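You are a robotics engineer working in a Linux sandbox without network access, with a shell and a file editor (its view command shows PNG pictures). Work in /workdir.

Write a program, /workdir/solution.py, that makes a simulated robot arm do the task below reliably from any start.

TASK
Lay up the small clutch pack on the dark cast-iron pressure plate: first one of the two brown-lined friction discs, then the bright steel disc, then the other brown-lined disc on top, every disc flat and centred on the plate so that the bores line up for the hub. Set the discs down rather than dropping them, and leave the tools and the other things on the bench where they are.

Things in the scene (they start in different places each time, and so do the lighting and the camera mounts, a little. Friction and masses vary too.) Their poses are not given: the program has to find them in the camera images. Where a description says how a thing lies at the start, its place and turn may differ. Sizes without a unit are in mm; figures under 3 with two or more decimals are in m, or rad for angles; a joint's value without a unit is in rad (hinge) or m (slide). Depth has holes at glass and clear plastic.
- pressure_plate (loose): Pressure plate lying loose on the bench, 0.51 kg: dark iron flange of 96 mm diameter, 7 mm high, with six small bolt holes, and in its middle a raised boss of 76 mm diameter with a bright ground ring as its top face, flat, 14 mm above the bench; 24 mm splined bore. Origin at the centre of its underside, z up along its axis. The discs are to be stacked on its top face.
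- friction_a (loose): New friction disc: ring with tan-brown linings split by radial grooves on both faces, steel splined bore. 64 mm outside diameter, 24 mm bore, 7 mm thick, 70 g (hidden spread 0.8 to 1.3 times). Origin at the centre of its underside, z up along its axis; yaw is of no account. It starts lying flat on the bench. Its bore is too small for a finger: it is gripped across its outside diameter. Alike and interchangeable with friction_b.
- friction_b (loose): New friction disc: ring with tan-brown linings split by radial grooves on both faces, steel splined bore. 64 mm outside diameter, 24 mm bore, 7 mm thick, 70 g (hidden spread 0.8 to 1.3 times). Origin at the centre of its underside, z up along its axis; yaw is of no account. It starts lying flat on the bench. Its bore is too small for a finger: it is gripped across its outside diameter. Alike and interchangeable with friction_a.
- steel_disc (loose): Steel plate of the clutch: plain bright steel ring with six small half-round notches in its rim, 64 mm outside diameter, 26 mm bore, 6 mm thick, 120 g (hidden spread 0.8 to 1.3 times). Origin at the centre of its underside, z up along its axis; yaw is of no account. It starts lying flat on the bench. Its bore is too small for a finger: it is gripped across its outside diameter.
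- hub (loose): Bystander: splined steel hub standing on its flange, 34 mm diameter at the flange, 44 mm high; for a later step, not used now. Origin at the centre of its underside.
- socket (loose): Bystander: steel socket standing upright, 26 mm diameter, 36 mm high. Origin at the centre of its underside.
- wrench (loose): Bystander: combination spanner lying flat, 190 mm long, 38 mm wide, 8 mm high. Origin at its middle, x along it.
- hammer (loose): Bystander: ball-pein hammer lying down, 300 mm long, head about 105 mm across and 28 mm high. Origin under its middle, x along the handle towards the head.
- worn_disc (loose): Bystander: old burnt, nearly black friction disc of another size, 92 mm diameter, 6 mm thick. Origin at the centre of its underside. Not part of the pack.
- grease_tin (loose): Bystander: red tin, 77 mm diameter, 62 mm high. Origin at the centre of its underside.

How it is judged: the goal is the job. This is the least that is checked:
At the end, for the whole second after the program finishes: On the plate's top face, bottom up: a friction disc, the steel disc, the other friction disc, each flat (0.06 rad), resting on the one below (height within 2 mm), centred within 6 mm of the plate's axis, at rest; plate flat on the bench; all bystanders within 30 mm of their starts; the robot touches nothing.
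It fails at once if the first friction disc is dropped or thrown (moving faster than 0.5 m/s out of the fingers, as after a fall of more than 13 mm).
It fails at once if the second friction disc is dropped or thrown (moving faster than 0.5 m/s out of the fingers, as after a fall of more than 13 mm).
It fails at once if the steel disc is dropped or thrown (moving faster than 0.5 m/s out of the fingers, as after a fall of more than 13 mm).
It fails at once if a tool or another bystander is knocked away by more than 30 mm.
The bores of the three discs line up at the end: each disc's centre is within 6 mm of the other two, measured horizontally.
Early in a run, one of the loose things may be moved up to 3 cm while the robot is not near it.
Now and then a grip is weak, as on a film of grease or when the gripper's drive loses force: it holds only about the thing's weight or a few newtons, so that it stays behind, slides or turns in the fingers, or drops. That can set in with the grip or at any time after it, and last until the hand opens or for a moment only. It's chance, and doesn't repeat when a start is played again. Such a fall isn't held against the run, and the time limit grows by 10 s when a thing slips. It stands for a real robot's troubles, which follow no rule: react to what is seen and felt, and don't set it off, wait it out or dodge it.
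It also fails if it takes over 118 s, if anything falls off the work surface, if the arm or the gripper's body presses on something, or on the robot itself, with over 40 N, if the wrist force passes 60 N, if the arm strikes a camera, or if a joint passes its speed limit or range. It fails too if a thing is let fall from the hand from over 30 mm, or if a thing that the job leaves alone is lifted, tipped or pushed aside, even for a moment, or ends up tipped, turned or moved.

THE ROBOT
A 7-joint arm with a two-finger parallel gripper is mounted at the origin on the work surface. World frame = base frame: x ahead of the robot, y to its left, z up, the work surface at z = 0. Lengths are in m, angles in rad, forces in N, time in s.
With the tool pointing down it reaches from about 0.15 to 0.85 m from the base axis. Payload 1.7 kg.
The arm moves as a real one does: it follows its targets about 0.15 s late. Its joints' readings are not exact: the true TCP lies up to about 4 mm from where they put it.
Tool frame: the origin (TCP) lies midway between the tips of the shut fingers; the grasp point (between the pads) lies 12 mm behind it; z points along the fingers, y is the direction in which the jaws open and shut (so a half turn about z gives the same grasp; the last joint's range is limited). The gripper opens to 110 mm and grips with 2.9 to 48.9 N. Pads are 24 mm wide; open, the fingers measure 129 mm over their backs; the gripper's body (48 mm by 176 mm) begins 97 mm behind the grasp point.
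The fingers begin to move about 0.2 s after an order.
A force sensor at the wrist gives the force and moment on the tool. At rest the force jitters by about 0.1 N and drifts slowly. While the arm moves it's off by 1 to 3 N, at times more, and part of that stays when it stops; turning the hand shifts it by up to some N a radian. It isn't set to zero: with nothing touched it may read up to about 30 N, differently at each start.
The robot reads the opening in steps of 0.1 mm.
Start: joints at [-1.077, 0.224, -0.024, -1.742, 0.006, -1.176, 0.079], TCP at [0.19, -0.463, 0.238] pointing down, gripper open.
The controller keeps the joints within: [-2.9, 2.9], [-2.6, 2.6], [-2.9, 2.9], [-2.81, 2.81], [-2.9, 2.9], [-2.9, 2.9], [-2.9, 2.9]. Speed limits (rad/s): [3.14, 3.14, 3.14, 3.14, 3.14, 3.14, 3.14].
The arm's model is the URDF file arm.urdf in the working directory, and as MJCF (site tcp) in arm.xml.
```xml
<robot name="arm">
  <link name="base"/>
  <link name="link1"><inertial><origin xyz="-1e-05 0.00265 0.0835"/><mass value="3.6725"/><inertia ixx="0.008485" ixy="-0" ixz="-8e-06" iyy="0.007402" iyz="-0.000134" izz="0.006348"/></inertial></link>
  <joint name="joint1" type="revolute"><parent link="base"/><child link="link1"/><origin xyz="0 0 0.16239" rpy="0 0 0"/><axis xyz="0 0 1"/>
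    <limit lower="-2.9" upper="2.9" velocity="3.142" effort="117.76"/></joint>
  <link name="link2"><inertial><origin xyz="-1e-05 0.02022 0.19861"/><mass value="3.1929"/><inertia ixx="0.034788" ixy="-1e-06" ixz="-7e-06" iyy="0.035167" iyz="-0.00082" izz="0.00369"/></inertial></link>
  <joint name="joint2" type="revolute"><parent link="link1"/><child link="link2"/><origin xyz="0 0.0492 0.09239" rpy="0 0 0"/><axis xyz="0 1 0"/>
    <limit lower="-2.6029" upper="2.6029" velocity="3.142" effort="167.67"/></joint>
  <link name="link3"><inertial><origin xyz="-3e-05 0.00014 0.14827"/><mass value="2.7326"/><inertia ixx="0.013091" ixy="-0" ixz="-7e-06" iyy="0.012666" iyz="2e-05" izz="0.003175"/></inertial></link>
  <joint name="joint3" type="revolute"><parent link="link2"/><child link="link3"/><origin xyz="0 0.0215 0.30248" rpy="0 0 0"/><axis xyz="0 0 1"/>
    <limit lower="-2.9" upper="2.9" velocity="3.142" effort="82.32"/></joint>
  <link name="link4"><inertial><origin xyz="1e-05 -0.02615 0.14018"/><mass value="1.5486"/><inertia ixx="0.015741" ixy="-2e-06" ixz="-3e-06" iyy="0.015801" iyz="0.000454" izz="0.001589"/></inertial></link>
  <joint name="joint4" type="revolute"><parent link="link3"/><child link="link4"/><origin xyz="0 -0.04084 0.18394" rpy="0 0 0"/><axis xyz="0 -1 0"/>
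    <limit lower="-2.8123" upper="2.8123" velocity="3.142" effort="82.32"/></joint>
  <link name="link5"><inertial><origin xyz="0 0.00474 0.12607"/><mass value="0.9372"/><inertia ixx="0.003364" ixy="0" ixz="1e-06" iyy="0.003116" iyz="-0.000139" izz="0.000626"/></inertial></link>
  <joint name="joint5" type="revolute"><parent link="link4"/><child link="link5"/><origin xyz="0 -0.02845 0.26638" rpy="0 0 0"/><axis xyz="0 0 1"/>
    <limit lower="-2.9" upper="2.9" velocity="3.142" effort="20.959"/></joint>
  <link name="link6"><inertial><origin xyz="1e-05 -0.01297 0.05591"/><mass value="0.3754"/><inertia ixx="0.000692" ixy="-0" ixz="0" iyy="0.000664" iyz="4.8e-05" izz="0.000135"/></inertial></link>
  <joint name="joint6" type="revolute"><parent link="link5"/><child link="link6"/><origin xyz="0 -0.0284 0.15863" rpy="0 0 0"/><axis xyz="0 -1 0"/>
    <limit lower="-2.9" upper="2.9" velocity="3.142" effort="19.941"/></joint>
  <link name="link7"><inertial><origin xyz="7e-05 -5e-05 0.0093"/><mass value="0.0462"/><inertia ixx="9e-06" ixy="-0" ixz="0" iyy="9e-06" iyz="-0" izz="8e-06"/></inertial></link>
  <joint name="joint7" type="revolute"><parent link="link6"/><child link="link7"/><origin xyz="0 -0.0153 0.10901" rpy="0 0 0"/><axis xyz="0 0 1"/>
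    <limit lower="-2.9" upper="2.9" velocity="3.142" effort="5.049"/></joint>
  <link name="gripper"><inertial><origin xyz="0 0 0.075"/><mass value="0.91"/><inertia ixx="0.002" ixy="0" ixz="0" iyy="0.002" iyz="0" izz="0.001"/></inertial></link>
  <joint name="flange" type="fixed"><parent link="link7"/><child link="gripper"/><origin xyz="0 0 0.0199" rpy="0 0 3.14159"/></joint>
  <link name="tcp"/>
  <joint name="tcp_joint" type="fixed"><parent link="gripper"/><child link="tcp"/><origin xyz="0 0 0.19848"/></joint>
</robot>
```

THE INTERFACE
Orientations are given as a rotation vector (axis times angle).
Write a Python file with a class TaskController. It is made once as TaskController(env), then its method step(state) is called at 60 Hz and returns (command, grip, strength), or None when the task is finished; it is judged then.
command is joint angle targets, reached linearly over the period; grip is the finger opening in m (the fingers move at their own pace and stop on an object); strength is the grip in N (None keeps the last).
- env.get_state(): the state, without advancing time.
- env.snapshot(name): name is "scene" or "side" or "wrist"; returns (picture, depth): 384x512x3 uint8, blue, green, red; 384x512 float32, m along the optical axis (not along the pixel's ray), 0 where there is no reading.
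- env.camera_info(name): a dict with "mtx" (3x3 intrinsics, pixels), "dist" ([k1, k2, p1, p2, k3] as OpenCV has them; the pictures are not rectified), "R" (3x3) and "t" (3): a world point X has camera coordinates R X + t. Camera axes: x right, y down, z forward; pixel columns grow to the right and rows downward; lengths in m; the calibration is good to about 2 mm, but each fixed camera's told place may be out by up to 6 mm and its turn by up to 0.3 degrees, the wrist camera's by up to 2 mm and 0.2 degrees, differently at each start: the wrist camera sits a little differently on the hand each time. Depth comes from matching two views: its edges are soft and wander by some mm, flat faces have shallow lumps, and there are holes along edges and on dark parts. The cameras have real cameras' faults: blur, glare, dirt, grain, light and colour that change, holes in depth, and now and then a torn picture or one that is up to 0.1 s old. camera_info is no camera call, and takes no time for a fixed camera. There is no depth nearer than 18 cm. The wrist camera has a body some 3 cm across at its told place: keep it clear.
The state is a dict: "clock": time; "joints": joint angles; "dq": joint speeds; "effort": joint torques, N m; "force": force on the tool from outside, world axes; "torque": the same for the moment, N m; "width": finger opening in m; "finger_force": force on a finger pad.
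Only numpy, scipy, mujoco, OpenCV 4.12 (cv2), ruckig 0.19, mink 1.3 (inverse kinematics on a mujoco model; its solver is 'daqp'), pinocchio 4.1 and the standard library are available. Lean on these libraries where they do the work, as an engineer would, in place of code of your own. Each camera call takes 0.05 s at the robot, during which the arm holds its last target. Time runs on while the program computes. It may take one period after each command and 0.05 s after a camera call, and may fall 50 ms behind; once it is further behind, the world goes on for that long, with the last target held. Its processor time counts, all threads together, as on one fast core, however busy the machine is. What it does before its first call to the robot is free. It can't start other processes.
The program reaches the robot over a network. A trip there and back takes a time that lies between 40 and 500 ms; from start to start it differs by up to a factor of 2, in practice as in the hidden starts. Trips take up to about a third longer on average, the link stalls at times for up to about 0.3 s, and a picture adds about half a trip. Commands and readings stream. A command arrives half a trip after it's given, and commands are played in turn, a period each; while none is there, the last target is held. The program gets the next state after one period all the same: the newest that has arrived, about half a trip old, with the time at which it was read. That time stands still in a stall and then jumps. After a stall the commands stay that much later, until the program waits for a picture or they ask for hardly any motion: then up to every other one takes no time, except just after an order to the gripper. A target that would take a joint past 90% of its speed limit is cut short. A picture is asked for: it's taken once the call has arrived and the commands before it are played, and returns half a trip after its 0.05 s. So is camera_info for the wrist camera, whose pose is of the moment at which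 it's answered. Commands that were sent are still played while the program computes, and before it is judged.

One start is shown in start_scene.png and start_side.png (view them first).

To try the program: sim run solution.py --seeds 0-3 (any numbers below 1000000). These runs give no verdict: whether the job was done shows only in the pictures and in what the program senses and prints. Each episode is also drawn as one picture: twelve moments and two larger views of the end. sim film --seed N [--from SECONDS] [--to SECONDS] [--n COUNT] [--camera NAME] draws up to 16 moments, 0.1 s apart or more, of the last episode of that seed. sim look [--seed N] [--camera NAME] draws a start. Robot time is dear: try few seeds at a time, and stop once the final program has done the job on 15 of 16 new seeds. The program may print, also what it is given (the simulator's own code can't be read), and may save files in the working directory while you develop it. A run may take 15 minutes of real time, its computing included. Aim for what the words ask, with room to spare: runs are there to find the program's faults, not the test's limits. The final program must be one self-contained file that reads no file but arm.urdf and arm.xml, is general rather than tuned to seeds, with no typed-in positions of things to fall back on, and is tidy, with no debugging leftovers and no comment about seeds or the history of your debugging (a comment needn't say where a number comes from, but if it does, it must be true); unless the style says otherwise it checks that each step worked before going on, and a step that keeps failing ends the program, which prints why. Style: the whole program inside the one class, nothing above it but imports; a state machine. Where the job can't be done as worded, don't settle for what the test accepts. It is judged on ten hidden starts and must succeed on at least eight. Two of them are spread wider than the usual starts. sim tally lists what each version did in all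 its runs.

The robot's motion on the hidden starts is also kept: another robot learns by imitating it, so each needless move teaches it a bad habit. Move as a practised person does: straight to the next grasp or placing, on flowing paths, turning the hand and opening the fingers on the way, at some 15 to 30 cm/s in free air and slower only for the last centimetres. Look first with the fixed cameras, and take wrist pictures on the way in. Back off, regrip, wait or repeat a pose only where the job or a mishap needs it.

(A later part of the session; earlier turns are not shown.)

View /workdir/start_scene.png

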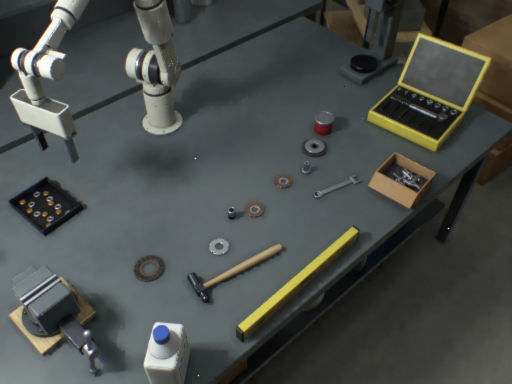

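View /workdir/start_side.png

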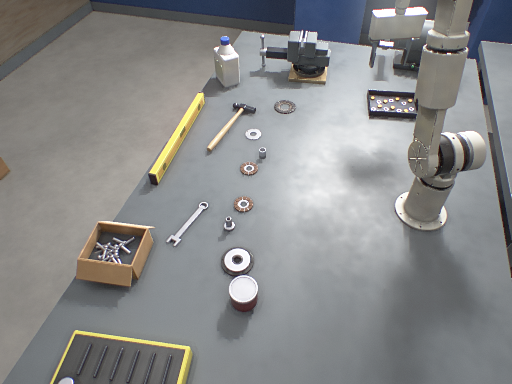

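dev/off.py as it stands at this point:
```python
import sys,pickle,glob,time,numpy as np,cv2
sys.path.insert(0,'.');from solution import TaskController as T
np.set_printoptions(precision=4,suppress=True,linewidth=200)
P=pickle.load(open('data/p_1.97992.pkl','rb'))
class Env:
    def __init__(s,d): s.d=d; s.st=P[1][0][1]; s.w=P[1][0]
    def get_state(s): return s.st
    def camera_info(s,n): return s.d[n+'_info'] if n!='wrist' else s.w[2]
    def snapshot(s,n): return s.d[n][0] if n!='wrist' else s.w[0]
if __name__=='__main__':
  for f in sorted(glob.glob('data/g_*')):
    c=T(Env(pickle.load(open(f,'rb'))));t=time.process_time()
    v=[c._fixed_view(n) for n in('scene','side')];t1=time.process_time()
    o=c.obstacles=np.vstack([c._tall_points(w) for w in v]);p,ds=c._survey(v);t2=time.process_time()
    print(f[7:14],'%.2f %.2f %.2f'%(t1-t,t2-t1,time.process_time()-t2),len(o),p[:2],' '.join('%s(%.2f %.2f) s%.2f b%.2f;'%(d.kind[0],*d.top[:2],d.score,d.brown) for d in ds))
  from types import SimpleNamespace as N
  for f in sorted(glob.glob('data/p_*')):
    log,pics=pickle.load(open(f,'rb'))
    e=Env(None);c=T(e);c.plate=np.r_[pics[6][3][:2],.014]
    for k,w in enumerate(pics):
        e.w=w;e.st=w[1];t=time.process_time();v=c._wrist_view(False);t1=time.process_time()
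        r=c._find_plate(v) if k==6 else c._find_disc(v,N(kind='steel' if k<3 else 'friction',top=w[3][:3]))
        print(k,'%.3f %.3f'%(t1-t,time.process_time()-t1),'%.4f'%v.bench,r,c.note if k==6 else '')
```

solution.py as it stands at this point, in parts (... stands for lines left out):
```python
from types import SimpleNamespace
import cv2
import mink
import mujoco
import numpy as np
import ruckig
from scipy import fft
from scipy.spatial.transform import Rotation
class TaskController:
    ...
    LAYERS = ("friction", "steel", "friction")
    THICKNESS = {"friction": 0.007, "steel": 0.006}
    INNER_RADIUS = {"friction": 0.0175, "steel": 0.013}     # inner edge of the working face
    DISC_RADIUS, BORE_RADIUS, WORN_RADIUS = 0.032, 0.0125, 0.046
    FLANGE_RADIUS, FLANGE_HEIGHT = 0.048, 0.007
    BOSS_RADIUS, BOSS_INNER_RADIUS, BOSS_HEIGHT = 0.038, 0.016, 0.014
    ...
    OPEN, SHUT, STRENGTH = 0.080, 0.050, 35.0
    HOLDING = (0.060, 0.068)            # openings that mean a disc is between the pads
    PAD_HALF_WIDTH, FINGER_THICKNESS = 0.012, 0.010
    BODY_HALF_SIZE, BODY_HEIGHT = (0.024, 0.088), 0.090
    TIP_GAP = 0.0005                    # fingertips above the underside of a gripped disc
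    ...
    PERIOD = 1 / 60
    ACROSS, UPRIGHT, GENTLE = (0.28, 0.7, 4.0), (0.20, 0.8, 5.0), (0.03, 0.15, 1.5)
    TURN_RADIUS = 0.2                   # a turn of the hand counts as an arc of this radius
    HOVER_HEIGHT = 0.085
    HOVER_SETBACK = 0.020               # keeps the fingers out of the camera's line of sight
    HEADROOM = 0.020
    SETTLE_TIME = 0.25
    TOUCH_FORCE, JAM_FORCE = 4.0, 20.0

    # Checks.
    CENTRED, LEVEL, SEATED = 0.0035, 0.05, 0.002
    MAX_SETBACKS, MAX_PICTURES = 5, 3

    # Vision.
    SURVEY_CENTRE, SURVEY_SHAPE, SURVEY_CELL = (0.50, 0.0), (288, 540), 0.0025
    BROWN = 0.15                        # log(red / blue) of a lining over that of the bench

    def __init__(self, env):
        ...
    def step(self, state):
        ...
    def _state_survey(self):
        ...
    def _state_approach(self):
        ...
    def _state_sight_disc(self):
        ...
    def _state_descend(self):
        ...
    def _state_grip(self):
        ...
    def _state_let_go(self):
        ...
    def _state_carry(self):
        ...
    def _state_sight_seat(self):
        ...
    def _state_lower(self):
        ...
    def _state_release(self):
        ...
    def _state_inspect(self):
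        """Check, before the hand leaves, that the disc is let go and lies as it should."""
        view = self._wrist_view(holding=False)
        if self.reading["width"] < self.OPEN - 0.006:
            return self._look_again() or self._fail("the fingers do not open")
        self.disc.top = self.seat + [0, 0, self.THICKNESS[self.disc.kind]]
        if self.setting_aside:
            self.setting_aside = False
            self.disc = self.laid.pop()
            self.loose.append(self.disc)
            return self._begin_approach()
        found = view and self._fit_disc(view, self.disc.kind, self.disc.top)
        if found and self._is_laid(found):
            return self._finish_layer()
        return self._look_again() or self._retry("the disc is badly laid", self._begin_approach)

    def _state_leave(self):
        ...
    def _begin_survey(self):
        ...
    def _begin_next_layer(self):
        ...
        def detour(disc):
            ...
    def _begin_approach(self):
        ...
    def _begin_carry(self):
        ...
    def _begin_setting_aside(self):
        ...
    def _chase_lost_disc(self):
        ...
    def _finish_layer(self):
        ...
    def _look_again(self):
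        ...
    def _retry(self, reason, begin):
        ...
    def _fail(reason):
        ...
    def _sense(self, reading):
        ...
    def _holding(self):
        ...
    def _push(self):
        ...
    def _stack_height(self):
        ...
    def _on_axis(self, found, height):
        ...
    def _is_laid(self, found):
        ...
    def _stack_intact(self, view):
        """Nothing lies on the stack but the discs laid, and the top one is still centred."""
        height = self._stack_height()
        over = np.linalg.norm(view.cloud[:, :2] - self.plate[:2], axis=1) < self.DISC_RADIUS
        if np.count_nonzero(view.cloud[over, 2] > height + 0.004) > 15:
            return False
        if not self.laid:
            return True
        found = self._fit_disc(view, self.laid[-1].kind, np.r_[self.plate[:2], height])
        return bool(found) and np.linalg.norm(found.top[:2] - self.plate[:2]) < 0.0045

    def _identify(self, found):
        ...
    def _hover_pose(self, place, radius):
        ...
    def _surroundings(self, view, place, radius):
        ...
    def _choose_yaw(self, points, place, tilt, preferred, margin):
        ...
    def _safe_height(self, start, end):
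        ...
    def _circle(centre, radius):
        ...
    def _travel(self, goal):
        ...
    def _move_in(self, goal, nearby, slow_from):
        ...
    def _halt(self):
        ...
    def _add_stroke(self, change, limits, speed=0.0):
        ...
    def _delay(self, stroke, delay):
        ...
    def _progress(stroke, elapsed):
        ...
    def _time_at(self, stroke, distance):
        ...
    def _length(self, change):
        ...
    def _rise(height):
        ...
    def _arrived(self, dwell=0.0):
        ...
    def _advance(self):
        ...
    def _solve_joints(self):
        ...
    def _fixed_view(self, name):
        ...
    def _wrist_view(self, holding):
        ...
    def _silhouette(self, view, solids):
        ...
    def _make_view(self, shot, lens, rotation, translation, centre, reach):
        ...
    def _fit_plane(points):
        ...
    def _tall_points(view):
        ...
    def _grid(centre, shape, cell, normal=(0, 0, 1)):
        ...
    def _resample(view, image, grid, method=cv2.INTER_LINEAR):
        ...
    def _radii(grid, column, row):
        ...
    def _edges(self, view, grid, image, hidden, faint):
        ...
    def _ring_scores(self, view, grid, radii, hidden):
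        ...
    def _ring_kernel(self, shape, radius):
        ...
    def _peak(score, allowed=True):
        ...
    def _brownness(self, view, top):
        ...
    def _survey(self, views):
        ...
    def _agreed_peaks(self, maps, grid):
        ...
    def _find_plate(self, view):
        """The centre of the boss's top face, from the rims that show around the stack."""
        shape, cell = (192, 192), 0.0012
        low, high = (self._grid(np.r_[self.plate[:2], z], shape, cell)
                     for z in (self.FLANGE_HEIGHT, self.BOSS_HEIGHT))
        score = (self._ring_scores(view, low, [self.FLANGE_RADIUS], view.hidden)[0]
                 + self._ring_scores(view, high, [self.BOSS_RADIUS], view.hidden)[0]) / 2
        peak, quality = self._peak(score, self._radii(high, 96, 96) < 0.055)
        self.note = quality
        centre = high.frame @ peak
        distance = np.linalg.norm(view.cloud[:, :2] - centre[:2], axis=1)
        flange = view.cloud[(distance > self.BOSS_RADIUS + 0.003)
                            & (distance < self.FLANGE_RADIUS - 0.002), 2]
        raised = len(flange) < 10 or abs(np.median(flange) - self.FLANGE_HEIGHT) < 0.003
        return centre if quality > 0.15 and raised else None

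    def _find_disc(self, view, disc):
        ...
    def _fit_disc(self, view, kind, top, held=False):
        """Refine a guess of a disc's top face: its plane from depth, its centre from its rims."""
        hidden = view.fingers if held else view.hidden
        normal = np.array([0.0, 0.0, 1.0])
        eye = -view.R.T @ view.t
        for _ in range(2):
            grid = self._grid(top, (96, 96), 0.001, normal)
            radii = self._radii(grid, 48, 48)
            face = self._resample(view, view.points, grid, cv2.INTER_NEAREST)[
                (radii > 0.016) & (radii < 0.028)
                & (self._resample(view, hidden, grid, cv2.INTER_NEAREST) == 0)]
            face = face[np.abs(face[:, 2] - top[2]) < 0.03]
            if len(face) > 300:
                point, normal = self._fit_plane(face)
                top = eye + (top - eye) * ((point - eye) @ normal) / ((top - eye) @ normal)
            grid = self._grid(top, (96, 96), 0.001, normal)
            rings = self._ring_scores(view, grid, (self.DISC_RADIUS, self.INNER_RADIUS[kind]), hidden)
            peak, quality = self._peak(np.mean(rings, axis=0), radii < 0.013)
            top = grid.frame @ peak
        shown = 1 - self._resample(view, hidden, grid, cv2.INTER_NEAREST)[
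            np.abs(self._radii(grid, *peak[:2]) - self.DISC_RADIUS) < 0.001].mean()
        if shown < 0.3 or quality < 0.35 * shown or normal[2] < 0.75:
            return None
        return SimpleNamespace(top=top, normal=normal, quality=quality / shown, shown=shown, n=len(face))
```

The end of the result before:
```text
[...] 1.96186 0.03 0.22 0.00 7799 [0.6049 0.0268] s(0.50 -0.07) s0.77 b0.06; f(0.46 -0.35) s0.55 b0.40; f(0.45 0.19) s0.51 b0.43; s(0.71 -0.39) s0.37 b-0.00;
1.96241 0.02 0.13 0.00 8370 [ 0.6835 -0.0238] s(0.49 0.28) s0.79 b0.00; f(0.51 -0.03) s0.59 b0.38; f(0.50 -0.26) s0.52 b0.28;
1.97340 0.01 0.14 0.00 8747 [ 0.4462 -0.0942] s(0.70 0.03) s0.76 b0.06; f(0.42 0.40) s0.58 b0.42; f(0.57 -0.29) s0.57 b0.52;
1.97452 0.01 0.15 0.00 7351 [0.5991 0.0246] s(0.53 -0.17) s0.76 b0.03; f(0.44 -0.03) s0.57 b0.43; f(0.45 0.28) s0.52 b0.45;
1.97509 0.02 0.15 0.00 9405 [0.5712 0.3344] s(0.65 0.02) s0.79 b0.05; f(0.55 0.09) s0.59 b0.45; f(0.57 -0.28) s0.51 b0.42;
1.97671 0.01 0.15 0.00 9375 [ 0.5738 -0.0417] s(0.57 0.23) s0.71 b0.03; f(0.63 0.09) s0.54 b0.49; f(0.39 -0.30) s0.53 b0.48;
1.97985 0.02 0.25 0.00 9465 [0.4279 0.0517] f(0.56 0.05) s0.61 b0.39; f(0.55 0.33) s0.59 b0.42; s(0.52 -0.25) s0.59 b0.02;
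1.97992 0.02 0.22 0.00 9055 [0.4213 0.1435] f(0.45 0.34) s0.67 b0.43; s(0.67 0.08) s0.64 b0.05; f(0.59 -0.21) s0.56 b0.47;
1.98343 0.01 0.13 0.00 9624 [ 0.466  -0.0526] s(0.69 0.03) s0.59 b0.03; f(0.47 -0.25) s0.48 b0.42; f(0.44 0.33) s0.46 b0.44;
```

```bash
cd /workdir; cat > dev/ov.py <<'E'
import sys;sys.path.insert(0,'dev')
from off import *
rows=[]
for tag in sys.argv[1:]:
    log,shots,infos=pickle.load(open('data/r_%s.pkl'%tag,'rb'))
    e=Env(None);c=T(e);A=[];B=[]
    for n,(im,dp),st,state in [s for s in shots if s[3] in('sight_seat','inspect')][:5]:
        e.w=((im,dp),st,None);e.st=st;v=c._wrist_view(state=='sight_seat')
        c.plate=v.tcp+(0.02*c.hand_axes[:,0] if state=='sight_seat' else 0);p=c._find_plate(v)
        h=np.nan_to_num(v.points[...,2]);hc=cv2.applyColorMap(np.clip((h+0.005)/0.05*255,0,255).astype('u1'),cv2.COLORMAP_TURBO)
        for L,I in((A,cv2.convertScaleAbs(im,alpha=110/im[130:270,176:336].mean())),(B,hc)):
            g=c._grid(p,(380,380),0.0003);t=c._resample(v,I,g,cv2.INTER_CUBIC)
            Hm=v.K@(v.R@g.frame+np.outer(v.t,[0,0,1]))
            for r,z in((.038,.014),(.048,.007),(.016,.014)):
                u=(c._circle(np.r_[p[:2],z],r)@v.R.T+v.t)@v.K.T@np.linalg.inv(Hm).T
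                for x in u: cv2.circle(t,(int(round(x[0]/x[2])),int(round(x[1]/x[2]))),1,(255,0,255),-1)
            L.append(t)
    rows+=[np.hstack(A),np.hstack(B)]
cv2.imwrite('pics/v.png',np.vstack(rows))
E
python3 dev/ov.py 1.95356 1.97992
```

View /workdir/pics/v.png

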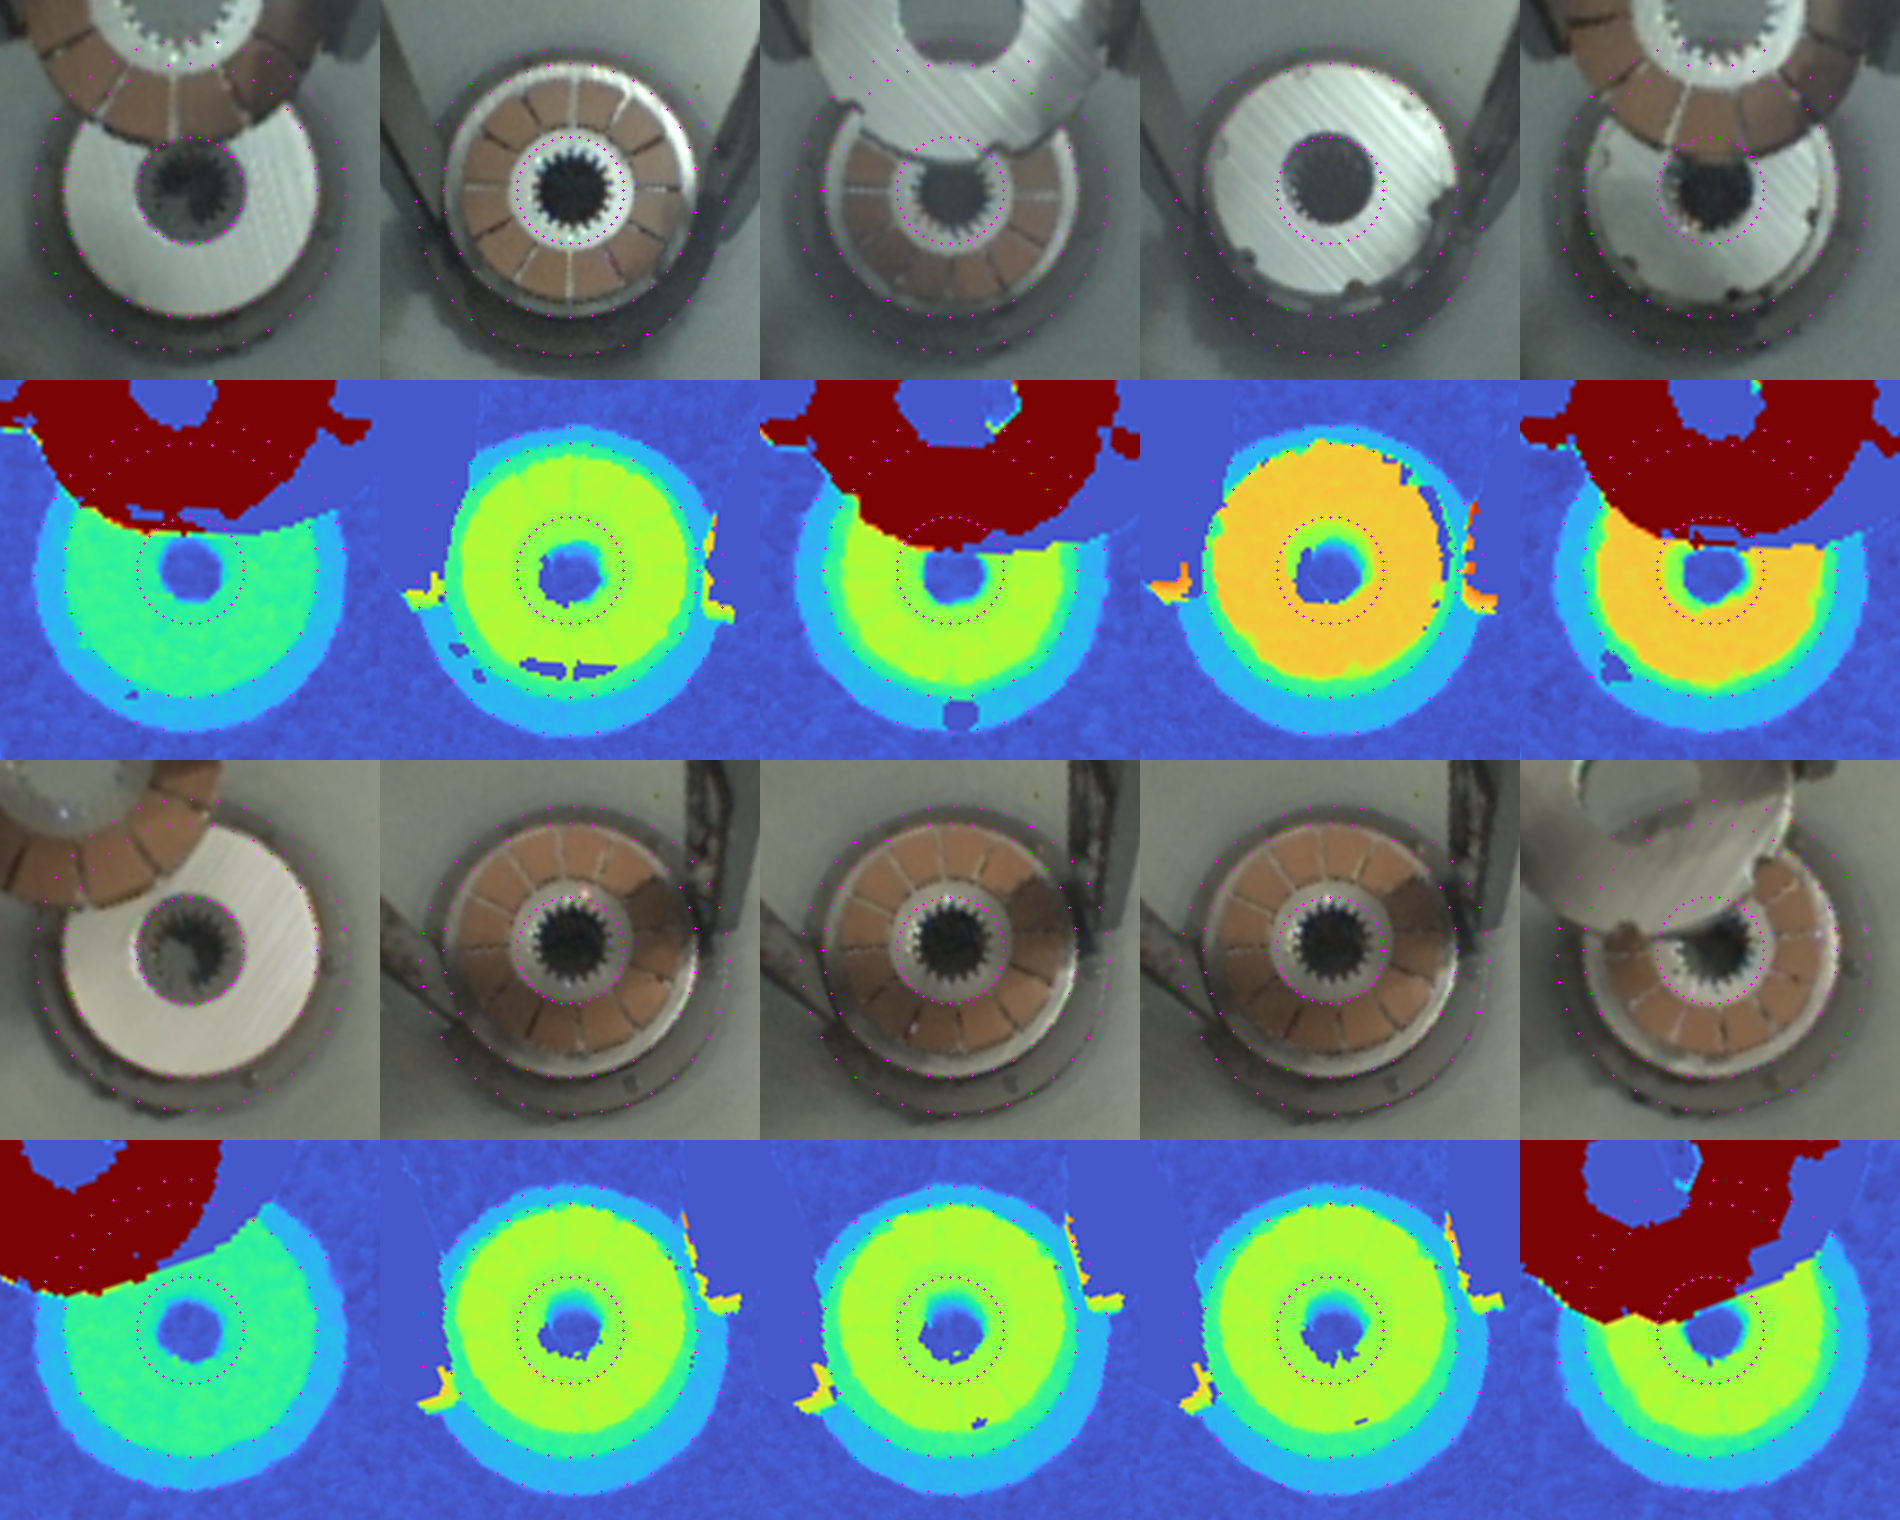

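```bash
cd /workdir; python3 - <<'E'
s=open('solution.py').read()
def rep(a,b,n=1):
    global s
    assert s.count(a)==n,(a,s.count(a)); s=s.replace(a,b)
rep('''        normal = np.array([0.0, 0.0, 1.0])
''','''        normal, flat = np.array([0.0, 0.0, 1.0]), True
''')
rep('''                top = eye + (top''','''                flat = np.mean(np.abs((face - point) @ normal) < 0.002) > 0.8
                top = eye + (top''')
rep("if shown < 0.3 or quality < 0.35 * shown or normal[2] < 0.75:","if not flat or shown < 0.3 or quality < 0.2 * shown or normal[2] < 0.75:")
rep('''        found = view and self._fit_disc(view, self.disc.kind, self.disc.top)
        if found and self._is_laid(found):
            return self._finish_layer()
''','''        plate = view and self._find_plate(view)
        if plate is not None:
            self.plate = plate
            found = self._fit_disc(view, self.disc.kind, self.disc.top)
            if found and self._is_laid(found):
                return self._finish_layer()
''')
rep("CENTRED, LEVEL, SEATED = 0.0035,","CENTRED, LEVEL, SEATED = 0.0028,")
rep("self.plate[:2]) < 0.0045","self.plate[:2]) < 0.004")
rep("quality > 0.15 and raised","quality > 0.12 and raised")
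open('solution.py','w').write(s)
E
rm data/r_*; python3 dev/mk.py; sim run dev/run.py --seeds 0-3
cat > dev/plot.py <<'E'
import sys,pickle,numpy as np,cv2
log,shots,infos=pickle.load(open('data/r_%s.pkl'%sys.argv[1],'rb'))
t=np.array([l[0]['clock'] for l in log]);k=np.unique(t,return_index=True)[1];t=t[k];L=[log[i] for i in k]
p=np.array([l[4] for l in L]);tt=np.arange(0,t[-1],.05);P=np.c_[[np.interp(tt,t,p[:,i]) for i in range(3)]].T
v=np.linalg.norm(np.gradient(P,tt,axis=0),axis=1)
t0,t1=(float(sys.argv[2]),float(sys.argv[3])) if len(sys.argv)>2 else (0,t[-1])
W=1800;im=np.full((1000,W,3),255,'u1');X=lambda a:(a-t0)/(t1-t0)*W
def pl(x,y,c): cv2.polylines(im,[np.c_[x,y].astype('i4')],False,c,1,cv2.LINE_AA)
for s in range(int(t1)+1): pl([X(s)]*2,[0,600],(225,)*3);cv2.putText(im,str(s),(int(X(s)),612),0,.4,0)
pl(X(tt),300-v*900,(0,0,255));pl(X(t),300-p[:,2]*1200,(255,0,0));pl([0,W],[300,300],0)
f=np.array([l[0]['force'][2] for l in L]);pl(X(t),560-(f-f[0])*5,(0,140,0));pl(X(t),600-np.array([l[0]['width'] for l in L])*2500,(0,0,0));pl(X(t),600-np.array([l[0]['finger_force'] for l in L])*5,(200,0,200))
for i in range(1,len(L)):
    if L[i][1]!=L[i-1][1]: cv2.putText(im,L[i][1],(int(X(t[i])),20+i%5*12),0,.4,0)
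pl(900+p[:,1]*1500,980-p[:,2]*1500,(255,0,0))
cv2.imwrite('pics/v.png',im);print('idle share',np.mean(v<0.005))
E
python3 dev/plot.py 1.95356
```

View /workdir/pics/v.png

```text
seed 0: ran (29.47 s, 0.12 s of it while the program computed)
  peaks (forces smoothed over 0.04 s; joint_speed as a share of its limit): {'wrist_N': 9.68, 'joint_speed': 0.38}
  printed:
       yaw survey turn 0.90 room 0.0220
    0.11 survey>approach w110.3 ff0 push -26.6 z 237.9 seat 0.0
       fit sight_disc friction  [ 0.5856 -0.2097  0.0068] tilt 0.001 bench 0.0007 q0.45 off 389.3
    5.57 grip>carry w62.8 ff35 push 1.5 z 1.5 seat 0.0
       fit sight_seat friction held [ 0.0009 -0.0002  0.006 ] tilt 0.005 bench 0.0007 q0.46 
       plate [0.4282 0.1575 0.014 ] q0.39
    9.93 lower>release w62.7 ff35 push 5.3 z 15.5 seat 15.7
       plate [0.4285 0.1575 0.014 ] q0.44
       fit inspect friction  [0.4279 0.1578 0.0208] tilt 0.004 bench 0.0008 q0.35 off 0.7
    Layer 1 (friction disc) is in place.
    10.68 inspect>approach w79.9 ff0 push 0.8 z 15.4 seat 15.7
       fit sight_disc steel  [0.6673 0.0784 0.0061] tilt 0.003 bench 0.0006 q0.56 off 251.5
    14.52 grip>carry w62.8 ff33 push 0.8 z 1.3 seat 15.7
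       fit sight_seat steel held [ 0.0002 -0.0004  0.0053] tilt 0.003 bench 0.0006 q0.32 
       plate [0.4283 0.1574 0.014 ] q0.37
       fit sight_seat friction  [0.428  0.1579 0.0208] tilt 0.007 bench 0.0006 q0.43 off 0.6
    18.23 lower>release w62.6 ff35 push 5.6 z 22.4 seat 22.3
       plate [0.4283 0.1573 0.014 ] q0.34
       fit inspect steel  [0.4286 0.1576 0.027 ] tilt 0.001 bench 0.0007 q0.37 off 0.4
    Layer 2 (steel disc) is in place.
       yaw inspect turn -0.80 room 0.0196
    18.97 inspect>approach w79.9 ff0 push 1.5 z 22.3 seat 22.3
       fit sight_disc friction  [0.4447 0.3452 0.0069] tilt 0.005 bench 0.0004 q0.41 off 188.6
    22.73 grip>carry w62.9 ff36 push 0.4 z 1.2 seat 22.3
       fit sight_seat friction held [ 0.0007 -0.0004  0.0063] tilt 0.002 bench 0.0007 q0.46 
       plate [0.4283 0.1572 0.014 ] q0.37
       fit sight_seat steel  [0.4275 0.1573 0.027 ] tilt 0.011 bench 0.0007 q0.34 off 0.8
    26.40 lower>release w62.8 ff35 push 4.9 z 28.2 seat 28.4
       plate [0.4283 0.1572 0.014 ] q0.29
       fit inspect friction  [0.4286 0.1573 0.0338] tilt 0.000 bench 0.0007 q0.32 off 0.3
    Layer 3 (friction disc) is in place.
    27.23 inspect>leave w80.0 ff0 push 0.6 z 28.1 seat 28.4
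    The clutch pack is laid up.
    tag 1.97992
seed 1: ran (31.22 s, 0.16 s of it while the program computed)
  peaks (forces smoothed over 0.04 s; joint_speed as a share of its limit): {'wrist_N': 7.32, 'joint_speed': 0.21}
  printed:
    0.12 survey>approach w110.3 ff0 push -6.9 z 237.9 seat 0.0
       fit sight_disc friction  [ 0.5281 -0.4081  0.0067] tilt 0.004 bench -0.0005 q0.43 off 401.7
    5.85 grip>carry w63.0 ff36 push 0.9 z 0.3 seat 0.0
       fit sight_seat friction held [0.0007 0.0017 0.0064] tilt 0.005 bench -0.0003 q0.47 
       plate [ 0.6756 -0.0273  0.014 ] q0.38
    10.08 lower>release w62.9 ff35 push 4.1 z 14.3 seat 14.3
       plate [ 0.6751 -0.0273  0.014 ] q0.40
       fit inspect friction  [ 0.6756 -0.0269  0.0209] tilt 0.002 bench -0.0002 q0.41 off 0.6
    Layer 1 (friction disc) is in place.
       yaw inspect turn 0.30 room 0.0205
    10.86 inspect>approach w79.9 ff0 push 0.7 z 13.8 seat 14.3
       fit sight_disc steel  [0.5479 0.0747 0.006 ] tilt 0.003 bench -0.0004 q0.57 off 163.0
    14.59 grip>carry w62.9 ff36 push 0.7 z 0.4 seat 14.3
       fit sight_seat steel held [-0.      0.002   0.0055] tilt 0.001 bench -0.0004 q0.40 
       plate [ 0.6755 -0.0275  0.014 ] q0.37
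       fit sight_seat friction  [ 0.6763 -0.0271  0.021 ] tilt 0.010 bench -0.0004 q0.47 off 1.0
    17.99 lower>release w62.7 ff35 push 5.4 z 21.3 seat 21.0
       plate [ 0.6748 -0.0273  0.014 ] q0.36
       fit inspect steel  [ 0.6759 -0.0276  0.0271] tilt 0.002 bench -0.0002 q0.40 off 1.2
    Layer 2 (steel disc) is in place.
    18.76 inspect>approach w79.9 ff0 push 1.2 z 21.1 seat 21.0
       fit sight_disc friction  [0.4849 0.376  0.0068] tilt 0.002 bench -0.0003 q0.43 off 445.7
    23.38 grip>carry w63.0 ff36 push 0.9 z 0.4 seat 21.0
       fit sight_seat friction held [0.0008 0.0018 0.003 ] tilt 0.007 bench -0.0003 q0.49 
       plate [ 0.6754 -0.0274  0.014 ] q0.36
       fit sight_seat steel  [ 0.6759 -0.0276  0.027 ] tilt 0.005 bench -0.0003 q0.31 off 0.5
    28.19 lower>release w62.0 ff35 push 4.5 z 30.7 seat 30.7
       plate [ 0.6752 -0.0274  0.014 ] q0.27
       fit inspect friction  [ 0.6758 -0.0276  0.0339] tilt 0.001 bench -0.0003 q0.35 off 0.6
    Layer 3 (friction disc) is in place.
    28.97 inspect>leave w79.9 ff0 push 0.9 z 30.2 seat 30.7
    The clutch pack is laid up.
    tag 1.95356
seed 2: ran (33.17 s, 0.07 s of it while the program computed)
  peaks (forces smoothed over 0.04 s; joint_speed as a share of its limit): {'wrist_N': 9.59, 'joint_speed': 0.19}
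  printed:
    0.16 survey>approach w110.3 ff0 push -22.8 z 237.9 seat 0.0
       fit sight_disc friction  [ 0.4934 -0.1057  0.0068] tilt 0.004 bench 0.0007 q0.45 off 365.2
    6.18 grip>carry w62.9 ff36 push 1.1 z 1.5 seat 0.0
       fit sight_seat friction held [0.     0.0005 0.0058] tilt 0.002 bench 0.0008 q0.49 
       plate [0.5248 0.2603 0.014 ] q0.36
    10.93 lower>release w62.7 ff35 push 4.0 z 15.5 seat 16.0
       plate [0.5248 0.2599 0.014 ] q0.42
       fit inspect friction  [0.525  0.2606 0.0208] tilt 0.003 bench 0.0004 q0.38 off 0.7
    Layer 1 (friction disc) is in place.
    11.82 inspect>approach w79.9 ff0 push 0.8 z 15.2 seat 16.0
       fit sight_disc steel  [0.7014 0.0381 0.006 ] tilt 0.001 bench 0.0005 q0.54 off 283.5
    16.08 grip>carry w62.6 ff35 push 0.6 z 1.3 seat 16.0
       fit sight_seat steel held [-0.0005  0.0003  0.0051] tilt 0.001 bench 0.0007 q0.36 
       plate [0.5245 0.2599 0.014 ] q0.37
       fit sight_seat friction  [0.5249 0.2608 0.0205] tilt 0.020 bench 0.0007 q0.40 off 1.0
    20.57 lower>release w62.6 ff35 push 4.0 z 22.3 seat 22.7
       plate [0.5245 0.2597 0.014 ] q0.38
       fit inspect steel  [0.5251 0.2603 0.027 ] tilt 0.000 bench 0.0004 q0.40 off 0.8
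    Layer 2 (steel disc) is in place.
    21.50 inspect>approach w80.0 ff0 push 0.8 z 22.0 seat 22.7
       fit sight_disc friction  [0.4941 0.0264 0.0067] tilt 0.009 bench 0.0007 q0.47 off 235.3
    25.63 grip>carry w62.8 ff35 push 0.5 z 1.5 seat 22.7
       fit sight_seat friction held [0.0002 0.0006 0.0057] tilt 0.005 bench 0.0008 q0.49 
       plate [0.5246 0.2601 0.014 ] q0.37
       fit sight_seat steel  [0.5247 0.2608 0.0269] tilt 0.005 bench 0.0008 q0.38 off 0.7
    29.90 lower>release w62.7 ff35 push 4.6 z 28.5 seat 29.1
       plate [0.5247 0.2598 0.014 ] q0.32
       fit inspect friction  [0.5251 0.2603 0.0337] tilt 0.003 bench 0.0005 q0.34 off 0.7
    Layer 3 (friction disc) is in place.
    30.82 inspect>leave w80.0 ff0 push 0.7 z 28.2 seat 29.1
    The clutch pack is laid up.
    tag 1.94358
seed 3: ran (36.08 s, 0.08 s of it while the program computed)
  peaks (forces smoothed over 0.04 s; joint_speed as a share of its limit): {'wrist_N': 8.07, 'joint_speed': 0.21}
  printed:
    0.19 survey>approach w110.3 ff0 push 0.6 z 237.9 seat 0.0
       fit sight_disc friction  [ 0.4722 -0.2907  0.0068] tilt 0.004 bench -0.0003 q0.47 off 620.2
    6.75 grip>carry w63.0 ff36 push 1.2 z 0.5 seat 0.0
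       fit sight_seat friction held [0.0001 0.0006 0.0068] tilt 0.001 bench 0.0001 q0.46 
       plate [0.3975 0.3283 0.014 ] q0.37
    12.07 lower>release w62.8 ff35 push 4.8 z 14.5 seat 14.3
       plate [0.3975 0.3278 0.014 ] q0.43
       fit inspect friction  [0.3973 0.3284 0.0209] tilt 0.003 bench 0.0003 q0.37 off 0.6
    Layer 1 (friction disc) is in place.
    13.08 inspect>approach w80.0 ff0 push 0.3 z 14.3 seat 14.3
       fit sight_disc steel  [0.6534 0.0612 0.006 ] tilt 0.002 bench -0.0000 q0.57 off 369.6
    18.08 grip>carry w62.9 ff35 push 0.5 z 0.8 seat 14.3
       fit sight_seat steel held [-0.0003 -0.0001  0.0056] tilt 0.006 bench 0.0001 q0.39 
       plate [0.3972 0.3281 0.014 ] q0.39
       fit sight_seat friction  [0.3974 0.3287 0.0209] tilt 0.003 bench 0.0001 q0.48 off 0.6
    22.65 lower>release w62.7 ff35 push 7.1 z 21.8 seat 21.5
       plate [0.3974 0.3276 0.014 ] q0.36
       fit inspect steel  [0.3971 0.3284 0.0272] tilt 0.001 bench 0.0003 q0.37 off 0.8
    Layer 2 (steel disc) is in place.
    23.68 inspect>approach w80.0 ff0 push 0.8 z 21.7 seat 21.5
       fit sight_disc friction  [0.4854 0.0659 0.0068] tilt 0.004 bench 0.0002 q0.47 off 276.1
    28.38 grip>carry w62.8 ff35 push 1.1 z 0.9 seat 21.5
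       fit sight_seat friction held [-0.0003  0.0003  0.0063] tilt 0.003 bench 0.0002 q0.44 
       plate [0.3973 0.3282 0.014 ] q0.38
       fit sight_seat steel  [0.3967 0.3286 0.0269] tilt 0.013 bench 0.0002 q0.38 off 0.8
    32.60 lower>release w62.8 ff35 push 4.1 z 27.9 seat 27.9
       plate [0.3975 0.3277 0.014 ] q0.31
       fit inspect friction  [0.3975 0.3284 0.034 ] tilt 0.003 bench 0.0003 q0.34 off 0.6
    Layer 3 (friction disc) is in place.
    33.64 inspect>leave w80.0 ff0 push 0.7 z 27.8 seat 27.9
    The clutch pack is laid up.
    tag 1.95828
seed 0 drawn, picture: /workdir/pics/film_35_0.png
seed 1 drawn, picture: /workdir/pics/film_35_1.png
seed 2 drawn, picture: /workdir/pics/film_35_2.png
seed 3 drawn, picture: /workdir/pics/film_35_3.png
4 run
idle share 0.38215488215488214
```

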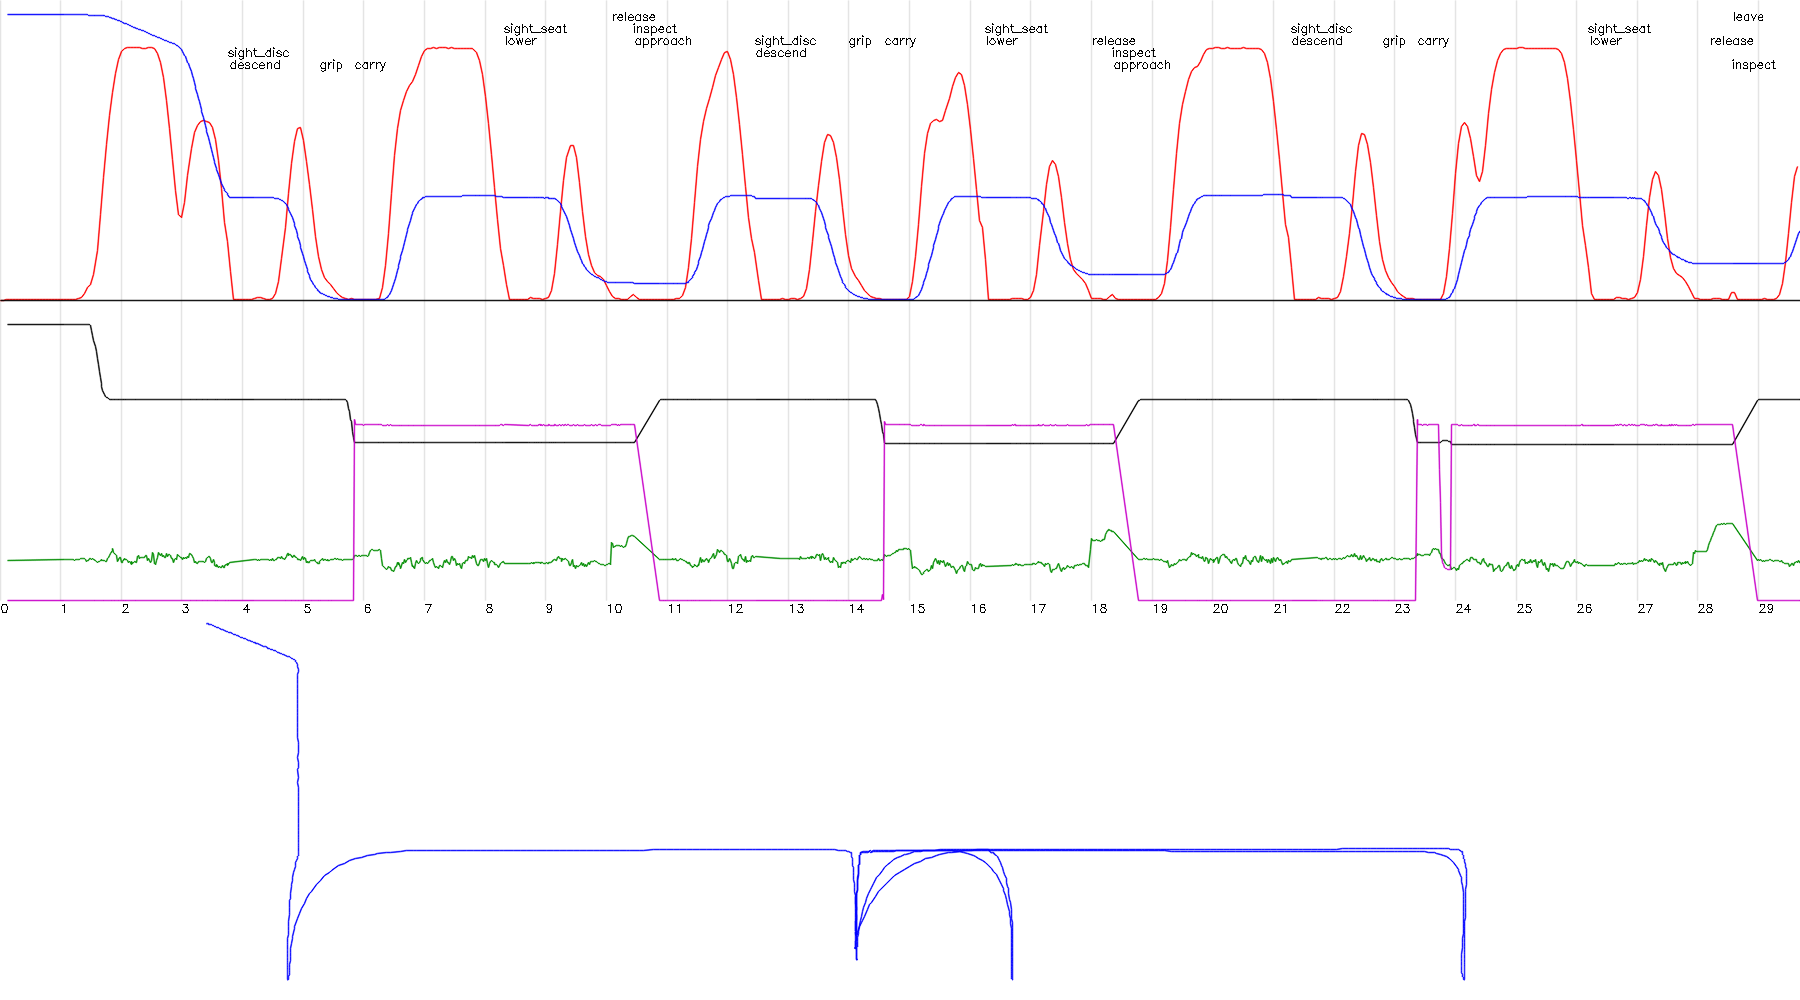

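```bash
cd /workdir; cat > dev/obs.py <<'E'
import sys;sys.path.insert(0,'dev')
from off import *
T_=[]
for f in sorted(glob.glob('data/g_*'))[6:18]:
    c=T(Env(pickle.load(open(f,'rb'))));c._state_survey()
    o=c.obstacles[np.argsort(c.obstacles[:,2])];im=np.zeros((380,600,3),'u1')
    col=cv2.applyColorMap((o[:,2:]/0.2*255).astype('u1'),cv2.COLORMAP_TURBO)[:,0]
    for p,k in zip(o,col): cv2.circle(im,(int(300+p[1]*400),int(p[0]*400)),1,k.tolist(),-1)
    for d in c.loose: cv2.circle(im,(int(300+d.top[1]*400),int(d.top[0]*400)),13,(255,255,255))
    cv2.circle(im,(int(300+c.plate[1]*400),int(c.plate[0]*400)),19,(0,255,255));cv2.circle(im,(int(300+c.tcp[1]*400),int(c.tcp[0]*400)),30,(255,0,255))
    T_.append(im)
cv2.imwrite('pics/v.png',np.vstack([np.hstack(T_[i:i+3]) for i in range(0,12,3)]))
E
python3 dev/obs.py
```

View /workdir/pics/v.png

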